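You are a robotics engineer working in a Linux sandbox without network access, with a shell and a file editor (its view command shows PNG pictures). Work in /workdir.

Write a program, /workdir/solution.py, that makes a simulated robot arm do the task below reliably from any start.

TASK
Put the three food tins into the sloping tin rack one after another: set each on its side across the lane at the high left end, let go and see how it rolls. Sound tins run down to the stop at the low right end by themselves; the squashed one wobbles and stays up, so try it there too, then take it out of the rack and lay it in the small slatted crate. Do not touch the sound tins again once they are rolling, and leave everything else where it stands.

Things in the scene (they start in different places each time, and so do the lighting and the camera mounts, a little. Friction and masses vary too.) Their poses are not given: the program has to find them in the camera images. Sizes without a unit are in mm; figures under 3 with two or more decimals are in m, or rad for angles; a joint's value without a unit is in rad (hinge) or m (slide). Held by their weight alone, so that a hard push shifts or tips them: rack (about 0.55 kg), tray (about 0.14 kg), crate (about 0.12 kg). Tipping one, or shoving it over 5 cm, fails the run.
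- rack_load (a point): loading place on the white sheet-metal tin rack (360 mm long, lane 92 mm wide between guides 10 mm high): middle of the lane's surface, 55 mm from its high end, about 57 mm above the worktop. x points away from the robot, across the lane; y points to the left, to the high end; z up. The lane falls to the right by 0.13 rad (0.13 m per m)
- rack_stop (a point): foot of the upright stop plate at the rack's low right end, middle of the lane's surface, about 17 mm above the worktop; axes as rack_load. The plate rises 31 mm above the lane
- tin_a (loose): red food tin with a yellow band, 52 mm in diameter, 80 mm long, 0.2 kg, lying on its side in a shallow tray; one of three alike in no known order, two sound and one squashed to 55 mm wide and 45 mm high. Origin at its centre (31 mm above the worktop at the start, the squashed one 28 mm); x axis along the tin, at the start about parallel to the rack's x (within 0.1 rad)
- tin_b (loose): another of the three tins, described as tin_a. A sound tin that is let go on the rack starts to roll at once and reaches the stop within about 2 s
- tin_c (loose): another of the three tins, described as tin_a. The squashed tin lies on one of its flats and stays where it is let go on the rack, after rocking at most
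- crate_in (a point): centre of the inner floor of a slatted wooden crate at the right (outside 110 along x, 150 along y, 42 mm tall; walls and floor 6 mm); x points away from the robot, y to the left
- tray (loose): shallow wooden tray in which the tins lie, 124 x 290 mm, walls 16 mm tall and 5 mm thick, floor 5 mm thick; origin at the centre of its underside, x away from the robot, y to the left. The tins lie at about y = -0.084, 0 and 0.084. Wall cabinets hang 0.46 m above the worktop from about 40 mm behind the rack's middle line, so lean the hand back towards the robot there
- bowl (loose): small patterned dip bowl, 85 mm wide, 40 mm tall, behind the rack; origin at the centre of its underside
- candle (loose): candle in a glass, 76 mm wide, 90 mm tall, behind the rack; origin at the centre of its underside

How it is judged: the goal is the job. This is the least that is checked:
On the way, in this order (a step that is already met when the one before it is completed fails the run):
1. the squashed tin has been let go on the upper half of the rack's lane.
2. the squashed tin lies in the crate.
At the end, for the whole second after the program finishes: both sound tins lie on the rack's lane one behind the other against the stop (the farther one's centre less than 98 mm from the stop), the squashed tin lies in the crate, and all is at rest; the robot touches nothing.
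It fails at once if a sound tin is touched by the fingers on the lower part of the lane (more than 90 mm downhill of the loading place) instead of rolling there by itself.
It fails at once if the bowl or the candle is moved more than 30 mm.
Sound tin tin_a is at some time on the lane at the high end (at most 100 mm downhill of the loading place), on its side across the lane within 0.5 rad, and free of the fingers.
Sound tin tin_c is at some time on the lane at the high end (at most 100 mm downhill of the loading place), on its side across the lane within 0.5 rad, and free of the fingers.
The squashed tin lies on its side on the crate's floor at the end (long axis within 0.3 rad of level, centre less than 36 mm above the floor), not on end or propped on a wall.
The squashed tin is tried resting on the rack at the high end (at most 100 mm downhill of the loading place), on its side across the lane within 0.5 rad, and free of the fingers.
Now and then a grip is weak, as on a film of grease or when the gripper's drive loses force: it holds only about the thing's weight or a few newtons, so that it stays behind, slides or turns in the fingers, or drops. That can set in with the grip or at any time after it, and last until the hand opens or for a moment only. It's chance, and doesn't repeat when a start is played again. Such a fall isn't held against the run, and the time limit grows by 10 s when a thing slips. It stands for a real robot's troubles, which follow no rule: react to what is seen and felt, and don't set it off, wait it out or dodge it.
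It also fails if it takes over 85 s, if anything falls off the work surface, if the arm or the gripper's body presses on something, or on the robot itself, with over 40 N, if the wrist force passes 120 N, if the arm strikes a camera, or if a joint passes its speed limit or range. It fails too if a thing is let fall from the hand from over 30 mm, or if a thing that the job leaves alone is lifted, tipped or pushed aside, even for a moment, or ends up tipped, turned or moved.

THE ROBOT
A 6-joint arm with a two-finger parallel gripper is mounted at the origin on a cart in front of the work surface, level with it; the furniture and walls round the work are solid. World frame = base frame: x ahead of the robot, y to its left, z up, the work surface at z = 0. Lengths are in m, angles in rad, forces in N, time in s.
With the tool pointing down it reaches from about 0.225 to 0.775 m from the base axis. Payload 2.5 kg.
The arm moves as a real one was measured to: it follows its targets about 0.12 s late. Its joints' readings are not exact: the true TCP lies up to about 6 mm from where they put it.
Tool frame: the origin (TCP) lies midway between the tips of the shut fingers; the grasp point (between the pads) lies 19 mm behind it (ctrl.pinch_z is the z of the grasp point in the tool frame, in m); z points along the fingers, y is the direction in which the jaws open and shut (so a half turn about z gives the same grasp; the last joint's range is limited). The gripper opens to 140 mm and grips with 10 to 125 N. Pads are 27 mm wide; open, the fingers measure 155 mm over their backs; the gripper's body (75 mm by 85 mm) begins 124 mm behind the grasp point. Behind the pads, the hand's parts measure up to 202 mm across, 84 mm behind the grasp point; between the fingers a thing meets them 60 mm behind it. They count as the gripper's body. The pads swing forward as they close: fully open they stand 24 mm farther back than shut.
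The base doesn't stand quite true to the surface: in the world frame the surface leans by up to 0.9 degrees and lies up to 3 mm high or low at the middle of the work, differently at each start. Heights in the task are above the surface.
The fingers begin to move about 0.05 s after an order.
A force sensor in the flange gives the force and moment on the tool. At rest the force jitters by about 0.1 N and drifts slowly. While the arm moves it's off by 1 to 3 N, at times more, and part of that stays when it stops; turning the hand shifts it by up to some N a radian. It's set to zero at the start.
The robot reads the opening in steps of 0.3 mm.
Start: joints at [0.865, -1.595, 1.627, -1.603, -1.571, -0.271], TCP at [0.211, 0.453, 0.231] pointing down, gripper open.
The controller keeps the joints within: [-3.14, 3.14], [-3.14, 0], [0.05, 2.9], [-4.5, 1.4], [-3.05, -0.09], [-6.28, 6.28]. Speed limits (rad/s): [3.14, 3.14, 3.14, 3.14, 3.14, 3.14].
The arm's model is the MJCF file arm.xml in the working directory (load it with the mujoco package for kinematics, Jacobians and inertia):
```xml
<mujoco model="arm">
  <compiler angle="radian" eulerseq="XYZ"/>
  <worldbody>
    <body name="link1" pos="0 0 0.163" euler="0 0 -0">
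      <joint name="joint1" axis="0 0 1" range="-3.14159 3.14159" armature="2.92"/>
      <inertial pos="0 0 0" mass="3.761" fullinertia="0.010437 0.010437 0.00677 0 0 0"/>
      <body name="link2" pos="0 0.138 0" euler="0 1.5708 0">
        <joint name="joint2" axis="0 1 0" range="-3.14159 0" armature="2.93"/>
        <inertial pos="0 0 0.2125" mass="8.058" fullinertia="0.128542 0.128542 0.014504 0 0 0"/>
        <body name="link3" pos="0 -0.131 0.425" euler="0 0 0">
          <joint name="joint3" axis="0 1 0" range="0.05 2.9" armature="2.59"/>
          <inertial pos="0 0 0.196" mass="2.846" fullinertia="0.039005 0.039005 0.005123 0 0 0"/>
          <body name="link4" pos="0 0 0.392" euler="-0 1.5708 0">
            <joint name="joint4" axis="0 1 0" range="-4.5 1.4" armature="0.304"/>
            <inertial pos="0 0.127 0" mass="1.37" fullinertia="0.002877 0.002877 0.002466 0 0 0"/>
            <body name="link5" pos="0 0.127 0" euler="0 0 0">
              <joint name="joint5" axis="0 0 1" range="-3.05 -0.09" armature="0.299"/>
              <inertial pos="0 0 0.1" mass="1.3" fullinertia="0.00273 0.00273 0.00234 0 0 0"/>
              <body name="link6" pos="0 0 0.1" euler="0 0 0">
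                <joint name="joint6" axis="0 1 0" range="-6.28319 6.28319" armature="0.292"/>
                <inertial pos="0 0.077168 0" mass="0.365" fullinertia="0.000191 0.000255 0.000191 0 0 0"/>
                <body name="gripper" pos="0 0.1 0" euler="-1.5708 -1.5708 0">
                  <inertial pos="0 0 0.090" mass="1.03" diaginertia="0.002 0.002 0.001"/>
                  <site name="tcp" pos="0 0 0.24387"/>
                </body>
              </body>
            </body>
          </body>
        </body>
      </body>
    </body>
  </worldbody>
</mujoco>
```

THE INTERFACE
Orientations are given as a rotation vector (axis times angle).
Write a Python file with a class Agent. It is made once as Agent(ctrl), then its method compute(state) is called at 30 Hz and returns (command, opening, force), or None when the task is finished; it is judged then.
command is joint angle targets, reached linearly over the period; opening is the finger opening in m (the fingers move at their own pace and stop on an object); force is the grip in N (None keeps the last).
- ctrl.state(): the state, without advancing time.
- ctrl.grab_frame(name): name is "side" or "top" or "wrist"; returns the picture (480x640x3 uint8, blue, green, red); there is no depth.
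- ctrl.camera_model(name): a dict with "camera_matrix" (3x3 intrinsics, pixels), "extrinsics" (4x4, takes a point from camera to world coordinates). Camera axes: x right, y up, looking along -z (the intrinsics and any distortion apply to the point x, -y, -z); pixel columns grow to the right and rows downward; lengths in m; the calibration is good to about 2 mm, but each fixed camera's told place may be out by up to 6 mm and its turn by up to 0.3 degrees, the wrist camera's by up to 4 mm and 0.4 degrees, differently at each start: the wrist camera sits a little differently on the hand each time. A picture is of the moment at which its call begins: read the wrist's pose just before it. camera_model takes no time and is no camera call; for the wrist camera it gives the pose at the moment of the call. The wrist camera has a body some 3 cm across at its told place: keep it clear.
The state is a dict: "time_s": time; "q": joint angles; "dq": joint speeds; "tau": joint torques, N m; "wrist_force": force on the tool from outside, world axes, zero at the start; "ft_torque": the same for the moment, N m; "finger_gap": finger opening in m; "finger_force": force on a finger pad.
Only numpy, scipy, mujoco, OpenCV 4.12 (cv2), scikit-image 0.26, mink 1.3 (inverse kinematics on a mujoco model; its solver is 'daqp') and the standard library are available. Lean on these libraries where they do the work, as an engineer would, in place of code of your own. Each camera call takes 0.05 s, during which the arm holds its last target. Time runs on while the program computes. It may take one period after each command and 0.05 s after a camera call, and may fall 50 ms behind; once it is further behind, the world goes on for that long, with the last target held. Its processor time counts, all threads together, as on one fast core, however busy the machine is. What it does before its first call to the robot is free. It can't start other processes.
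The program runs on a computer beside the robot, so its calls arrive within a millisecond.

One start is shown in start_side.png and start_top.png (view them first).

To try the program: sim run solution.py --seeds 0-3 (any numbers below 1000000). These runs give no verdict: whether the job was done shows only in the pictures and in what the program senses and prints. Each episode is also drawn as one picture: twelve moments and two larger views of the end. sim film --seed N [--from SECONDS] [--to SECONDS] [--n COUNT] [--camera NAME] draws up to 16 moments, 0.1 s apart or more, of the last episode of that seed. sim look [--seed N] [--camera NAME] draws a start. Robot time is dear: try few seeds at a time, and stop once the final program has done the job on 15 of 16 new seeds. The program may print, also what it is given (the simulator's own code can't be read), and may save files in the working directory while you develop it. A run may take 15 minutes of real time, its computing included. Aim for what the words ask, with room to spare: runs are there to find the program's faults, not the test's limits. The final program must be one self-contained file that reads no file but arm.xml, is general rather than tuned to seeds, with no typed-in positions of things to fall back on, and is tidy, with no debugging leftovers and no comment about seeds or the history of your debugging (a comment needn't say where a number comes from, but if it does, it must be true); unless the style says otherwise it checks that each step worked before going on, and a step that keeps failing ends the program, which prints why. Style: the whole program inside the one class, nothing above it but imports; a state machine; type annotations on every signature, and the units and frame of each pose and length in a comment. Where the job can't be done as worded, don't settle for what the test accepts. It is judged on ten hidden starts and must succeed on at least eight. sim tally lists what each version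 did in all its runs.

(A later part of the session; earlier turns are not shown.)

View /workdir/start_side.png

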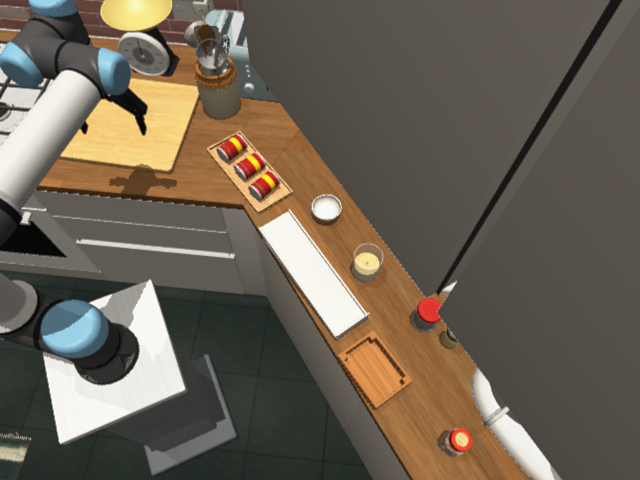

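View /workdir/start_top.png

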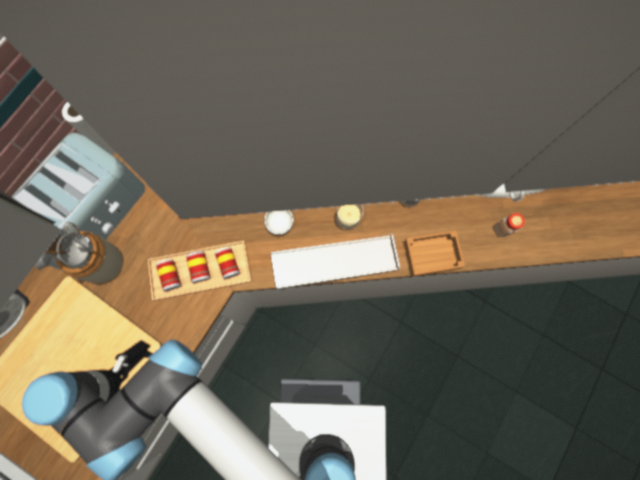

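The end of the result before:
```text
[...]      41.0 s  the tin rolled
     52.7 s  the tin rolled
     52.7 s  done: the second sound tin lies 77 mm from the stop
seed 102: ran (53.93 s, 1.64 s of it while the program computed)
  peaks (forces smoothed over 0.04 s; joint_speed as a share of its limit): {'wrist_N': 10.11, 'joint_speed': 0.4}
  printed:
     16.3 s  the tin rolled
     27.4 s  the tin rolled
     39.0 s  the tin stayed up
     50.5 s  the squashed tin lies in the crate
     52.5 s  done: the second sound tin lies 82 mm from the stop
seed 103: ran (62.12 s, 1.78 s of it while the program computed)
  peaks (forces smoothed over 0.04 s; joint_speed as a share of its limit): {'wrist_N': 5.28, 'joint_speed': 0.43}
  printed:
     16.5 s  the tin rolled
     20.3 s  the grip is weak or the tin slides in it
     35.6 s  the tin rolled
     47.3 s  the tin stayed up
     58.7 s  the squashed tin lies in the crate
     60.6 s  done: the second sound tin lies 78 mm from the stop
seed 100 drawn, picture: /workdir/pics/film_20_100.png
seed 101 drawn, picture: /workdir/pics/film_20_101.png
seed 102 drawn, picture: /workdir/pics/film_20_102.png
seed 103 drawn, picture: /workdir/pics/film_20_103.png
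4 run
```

```bash
cd /workdir; sim run solution.py --seeds 104-107; cat > ends.py <<'E'
import sys,glob,cv2,numpy as np
ims=[]
for s in sys.argv[1:]:
    im=cv2.imread(sorted(glob.glob('pics/film_*_%s.png'%s))[-1]); t=im[675:,600:][160:310,120:500]
    t=cv2.resize(t,None,fx=2.4,fy=2.4,interpolation=cv2.INTER_CUBIC); cv2.putText(t,s,(5,25),0,.9,(255,255,0),2); ims.append(t)
cv2.imwrite('m.png',np.vstack([np.hstack(ims[i:i+2]) for i in range(0,len(ims),2)]))
E
python ends.py 100 101 102 103 104 105 106 107
```

View /workdir/m.png

```text
seed 104: ran (53.33 s, 1.58 s of it while the program computed)
  peaks (forces smoothed over 0.04 s; joint_speed as a share of its limit): {'wrist_N': 4.3, 'joint_speed': 0.4}
  printed:
     16.2 s  the tin rolled
     27.1 s  the tin rolled
     38.5 s  the tin stayed up
     49.9 s  the squashed tin lies in the crate
     51.9 s  done: the second sound tin lies 75 mm from the stop
seed 105: ran (53.79 s, 1.54 s of it while the program computed)
  peaks (forces smoothed over 0.04 s; joint_speed as a share of its limit): {'wrist_N': 5.33, 'joint_speed': 0.38}
  printed:
     16.2 s  the tin stayed up
     27.9 s  the squashed tin lies in the crate
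     40.9 s  the tin rolled
     52.3 s  the tin rolled
     52.3 s  done: the second sound tin lies 77 mm from the stop
seed 106: ran (54.13 s, 1.61 s of it while the program computed)
  peaks (forces smoothed over 0.04 s; joint_speed as a share of its limit): {'wrist_N': 6.63, 'joint_speed': 0.43}
  printed:
     16.3 s  the tin stayed up
     27.9 s  the squashed tin lies in the crate
     41.1 s  the tin rolled
     52.7 s  the tin rolled
     52.7 s  done: the second sound tin lies 77 mm from the stop
seed 107: ran (54.83 s, 1.58 s of it while the program computed)
  peaks (forces smoothed over 0.04 s; joint_speed as a share of its limit): {'wrist_N': 9.66, 'joint_speed': 0.41}
  printed:
     16.6 s  the tin rolled
     27.9 s  the tin stayed up
     39.5 s  the squashed tin lies in the crate
     53.4 s  the tin rolled
     53.4 s  done: the second sound tin lies 81 mm from the stop
seed 104 drawn, picture: /workdir/pics/film_24_104.png
seed 105 drawn, picture: /workdir/pics/film_24_105.png
seed 106 drawn, picture: /workdir/pics/film_24_106.png
seed 107 drawn, picture: /workdir/pics/film_24_107.png
4 run
```

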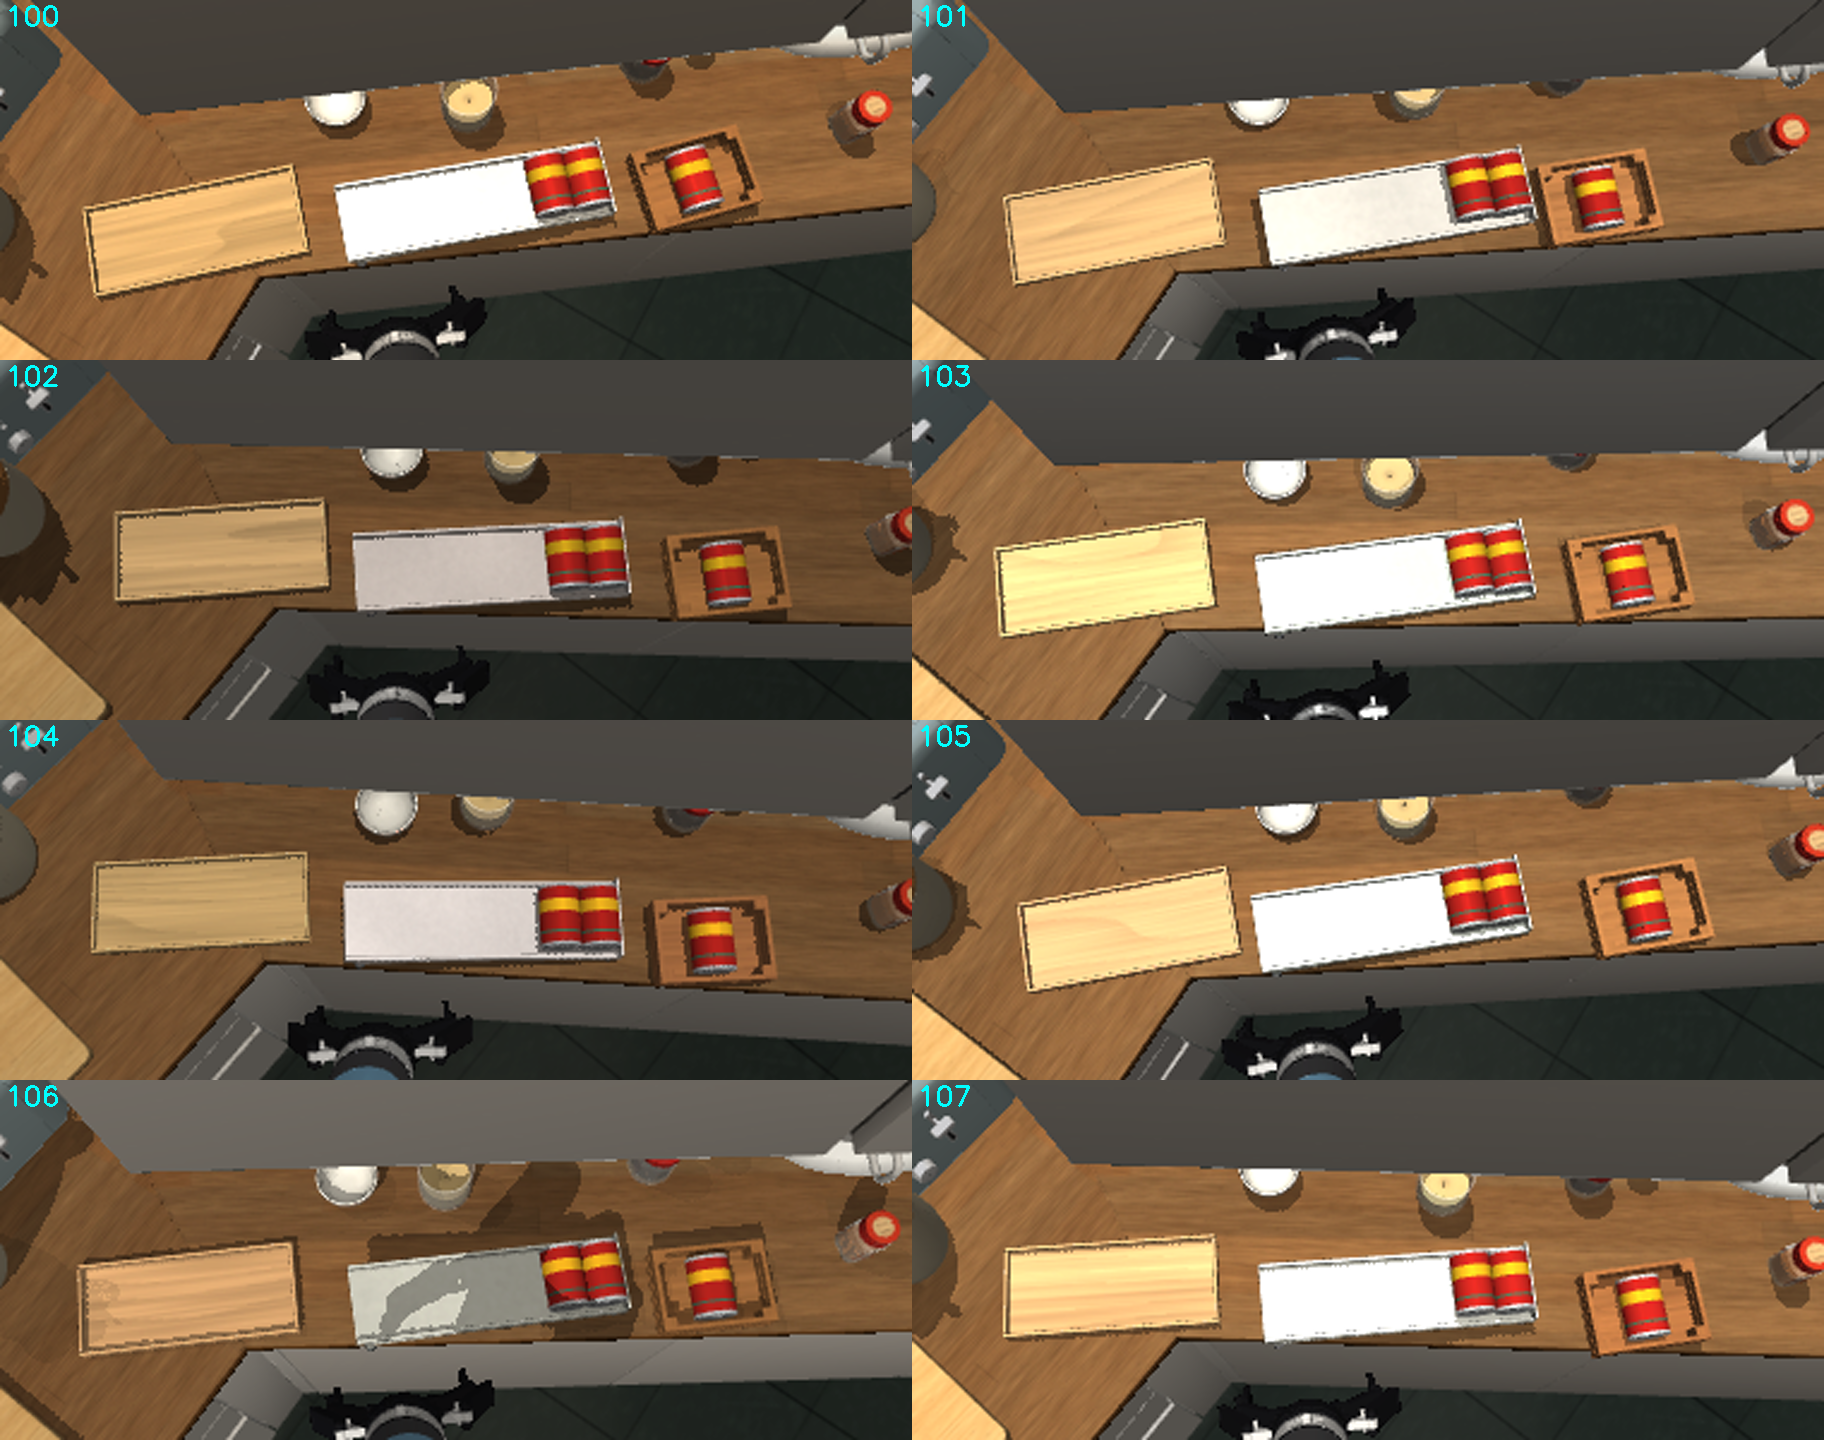

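```bash
cd /workdir; sim run solution.py --seeds 108-111 | grep -v drawn; sim run solution.py --seeds 112-115 | grep -v drawn; python ends.py 108 109 110 111 112 113 114 115
```

View /workdir/m.png

```text
seed 108: ran (54.22 s, 1.63 s of it while the program computed)
  peaks (forces smoothed over 0.04 s; joint_speed as a share of its limit): {'wrist_N': 12.45, 'joint_speed': 0.4}
  printed:
     16.4 s  the tin rolled
     27.4 s  the tin rolled
     39.0 s  the tin stayed up
     50.7 s  the squashed tin lies in the crate
     52.8 s  done: the second sound tin lies 81 mm from the stop
seed 109: ran (6.14 s, 0.34 s of it while the program computed)
  peaks (forces smoothed over 0.04 s; joint_speed as a share of its limit): {'wrist_N': 1.59, 'joint_speed': 0.41}
  printed:
      3.7 s  the wrist camera does not show the crate
      4.1 s  the wrist camera does not show the crate
      4.4 s  the wrist camera does not show the crate
      4.8 s  giving up: the wrist camera does not show the crate (4 times)
seed 110: ran (52.87 s, 1.33 s of it while the program computed)
  peaks (forces smoothed over 0.04 s; joint_speed as a share of its limit): {'wrist_N': 22.1, 'joint_speed': 0.42}
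  printed:
     16.3 s  the tin rolled
     27.4 s  the tin stayed up
     30.8 s  the grip is weak or the tin slides in it
     43.3 s  the tin does not land at the height expected
     45.9 s  the tin does not land at the height expected
     48.7 s  the tin does not land at the height expected
     51.6 s  giving up: the tin does not land at the height expected (4 times)
seed 111: ran (54.36 s, 1.64 s of it while the program computed)
  peaks (forces smoothed over 0.04 s; joint_speed as a share of its limit): {'wrist_N': 6.36, 'joint_speed': 0.42}
  printed:
     16.5 s  the tin rolled
     27.8 s  the tin rolled
     39.6 s  the tin stayed up
     50.9 s  the squashed tin lies in the crate
     52.9 s  done: the second sound tin lies 82 mm from the stop
4 run
seed 112: ran (73.61 s, 2.04 s of it while the program computed)
  peaks (forces smoothed over 0.04 s; joint_speed as a share of its limit): {'wrist_N': 5.76, 'joint_speed': 0.39}
  printed:
     11.3 s  the grip is weak or the tin slides in it
     27.4 s  the tin stayed up
     39.0 s  the squashed tin lies in the crate
     44.9 s  the grip is weak or the tin slides in it
     60.4 s  the tin rolled
     72.2 s  the tin rolled
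     72.2 s  done: the second sound tin lies 78 mm from the stop
seed 113: ran (54.19 s, 1.51 s of it while the program computed)
  peaks (forces smoothed over 0.04 s; joint_speed as a share of its limit): {'wrist_N': 5.68, 'joint_speed': 0.42}
  printed:
     16.3 s  the tin rolled
     27.6 s  the tin stayed up
     39.0 s  the squashed tin lies in the crate
     52.7 s  the tin rolled
     52.7 s  done: the second sound tin lies 78 mm from the stop
seed 114: ran (54.77 s, 1.62 s of it while the program computed)
  peaks (forces smoothed over 0.04 s; joint_speed as a share of its limit): {'wrist_N': 15.42, 'joint_speed': 0.43}
  printed:
     16.5 s  the tin stayed up
     27.9 s  the squashed tin lies in the crate
     41.4 s  the tin rolled
     53.3 s  the tin rolled
     53.3 s  done: the second sound tin lies 79 mm from the stop
seed 115: ran (54.18 s, 1.43 s of it while the program computed)
  peaks (forces smoothed over 0.04 s; joint_speed as a share of its limit): {'wrist_N': 13.54, 'joint_speed': 0.41}
  printed:
     16.3 s  the tin rolled
     27.4 s  the tin stayed up
     39.0 s  the squashed tin lies in the crate
     52.7 s  the tin rolled
     52.7 s  done: the second sound tin lies 75 mm from the stop
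4 run
```

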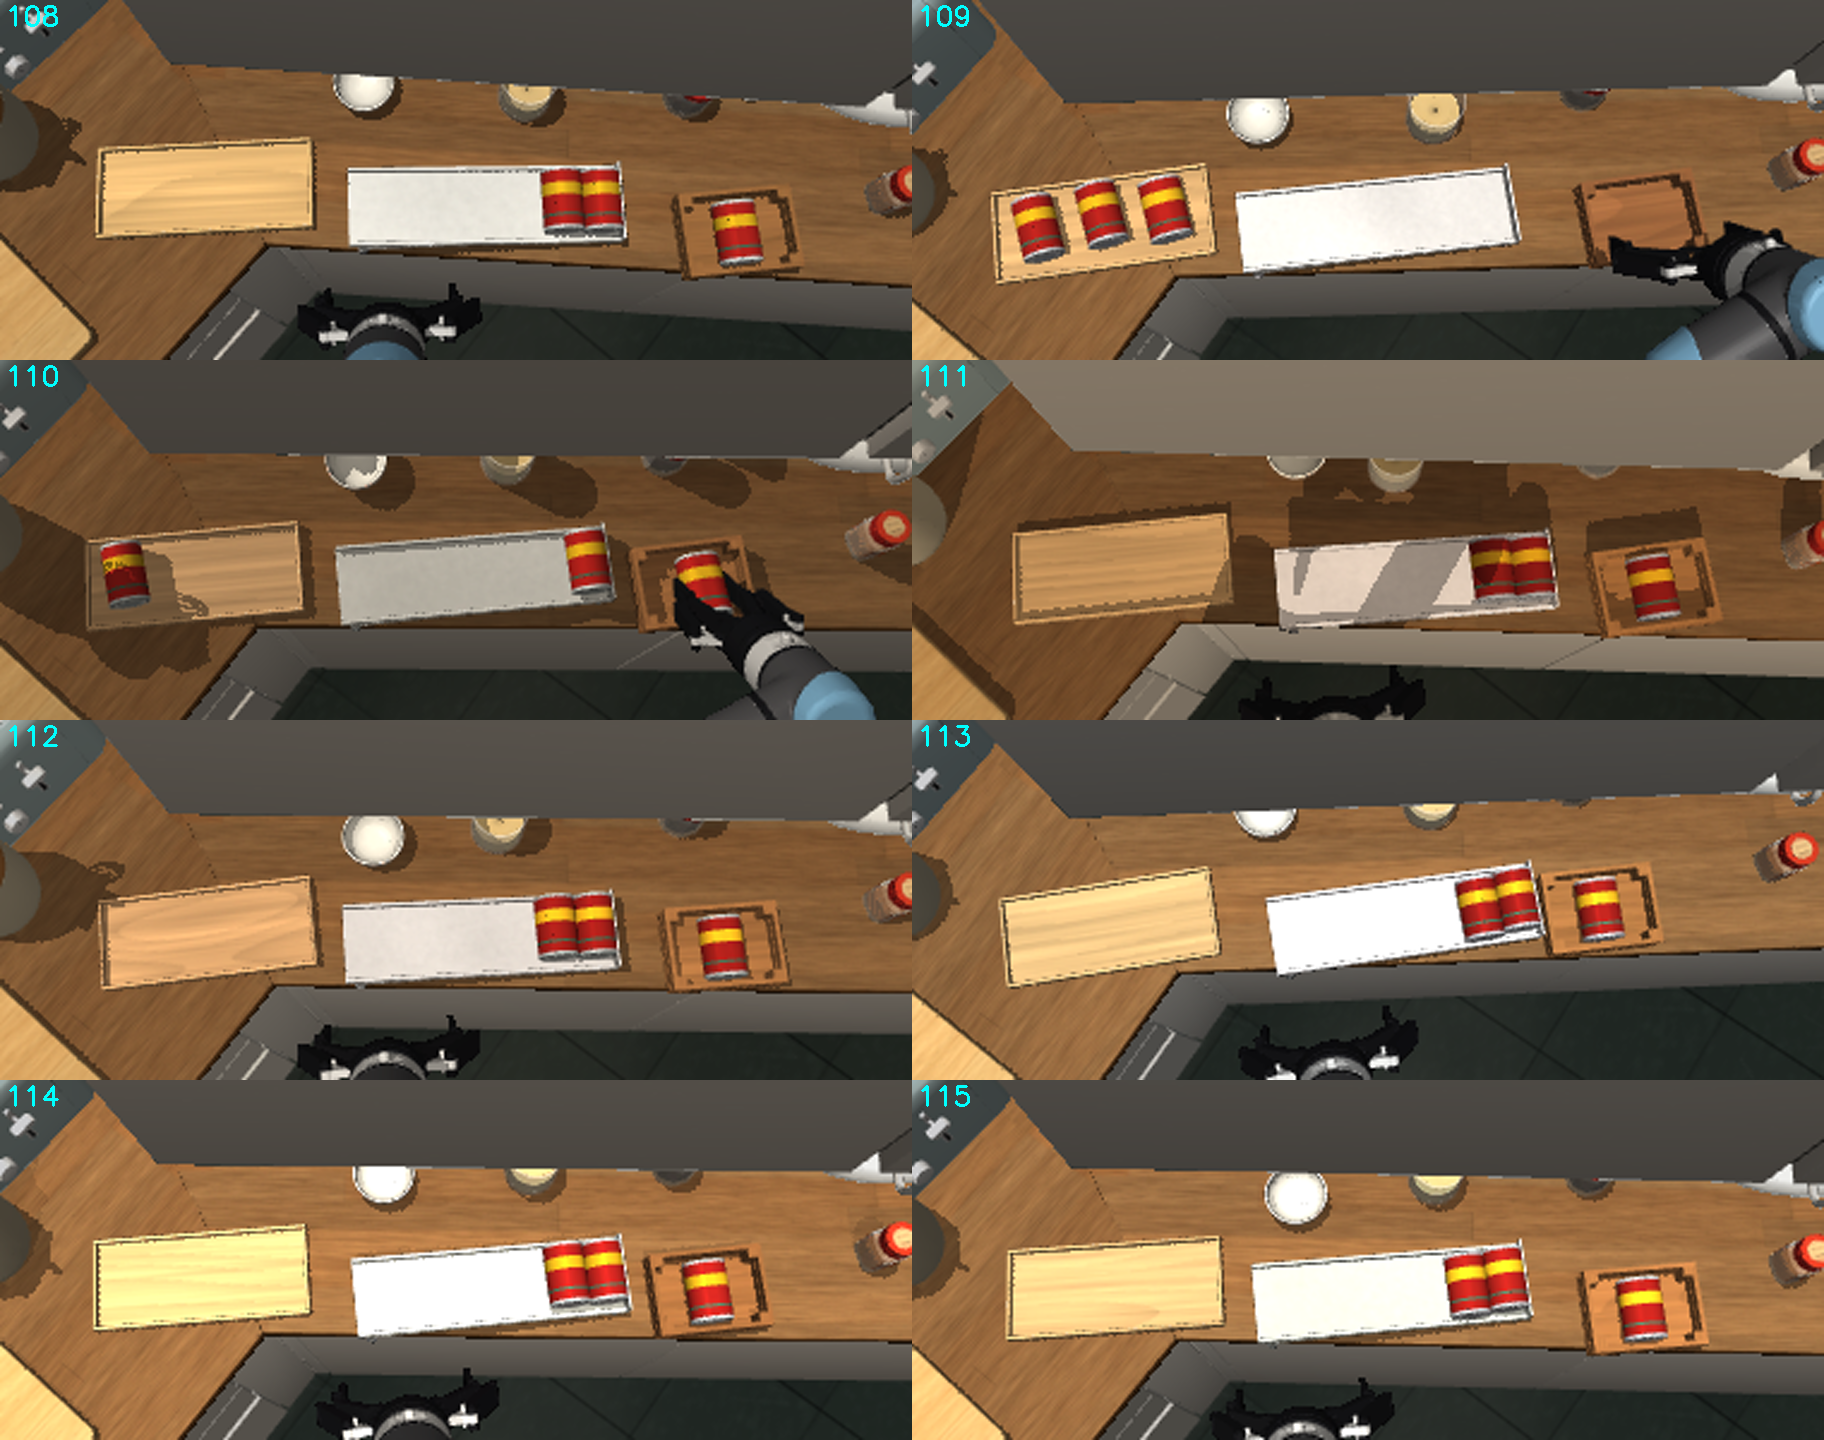

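```bash
cd /workdir; for s in $(seq 200 247); do sim look --seed $s --camera top | sed 's/picture: //' | xargs -I{} cp {} data/look_$s.png; done; python -c "
import cv2,numpy as np
ims=[]
for s in range(200,248):
    t=cv2.resize(cv2.imread(f'data/look_{s}.png')[190:300,350:510],None,fx=1.5,fy=1.5,interpolation=cv2.INTER_CUBIC); cv2.putText(t,str(s),(5,15),0,.5,(255,255,0),1); ims.append(t)
cv2.imwrite('m.png',np.vstack([np.hstack(ims[i:i+8]) for i in range(0,48,8)]))"
```

View /workdir/m.png

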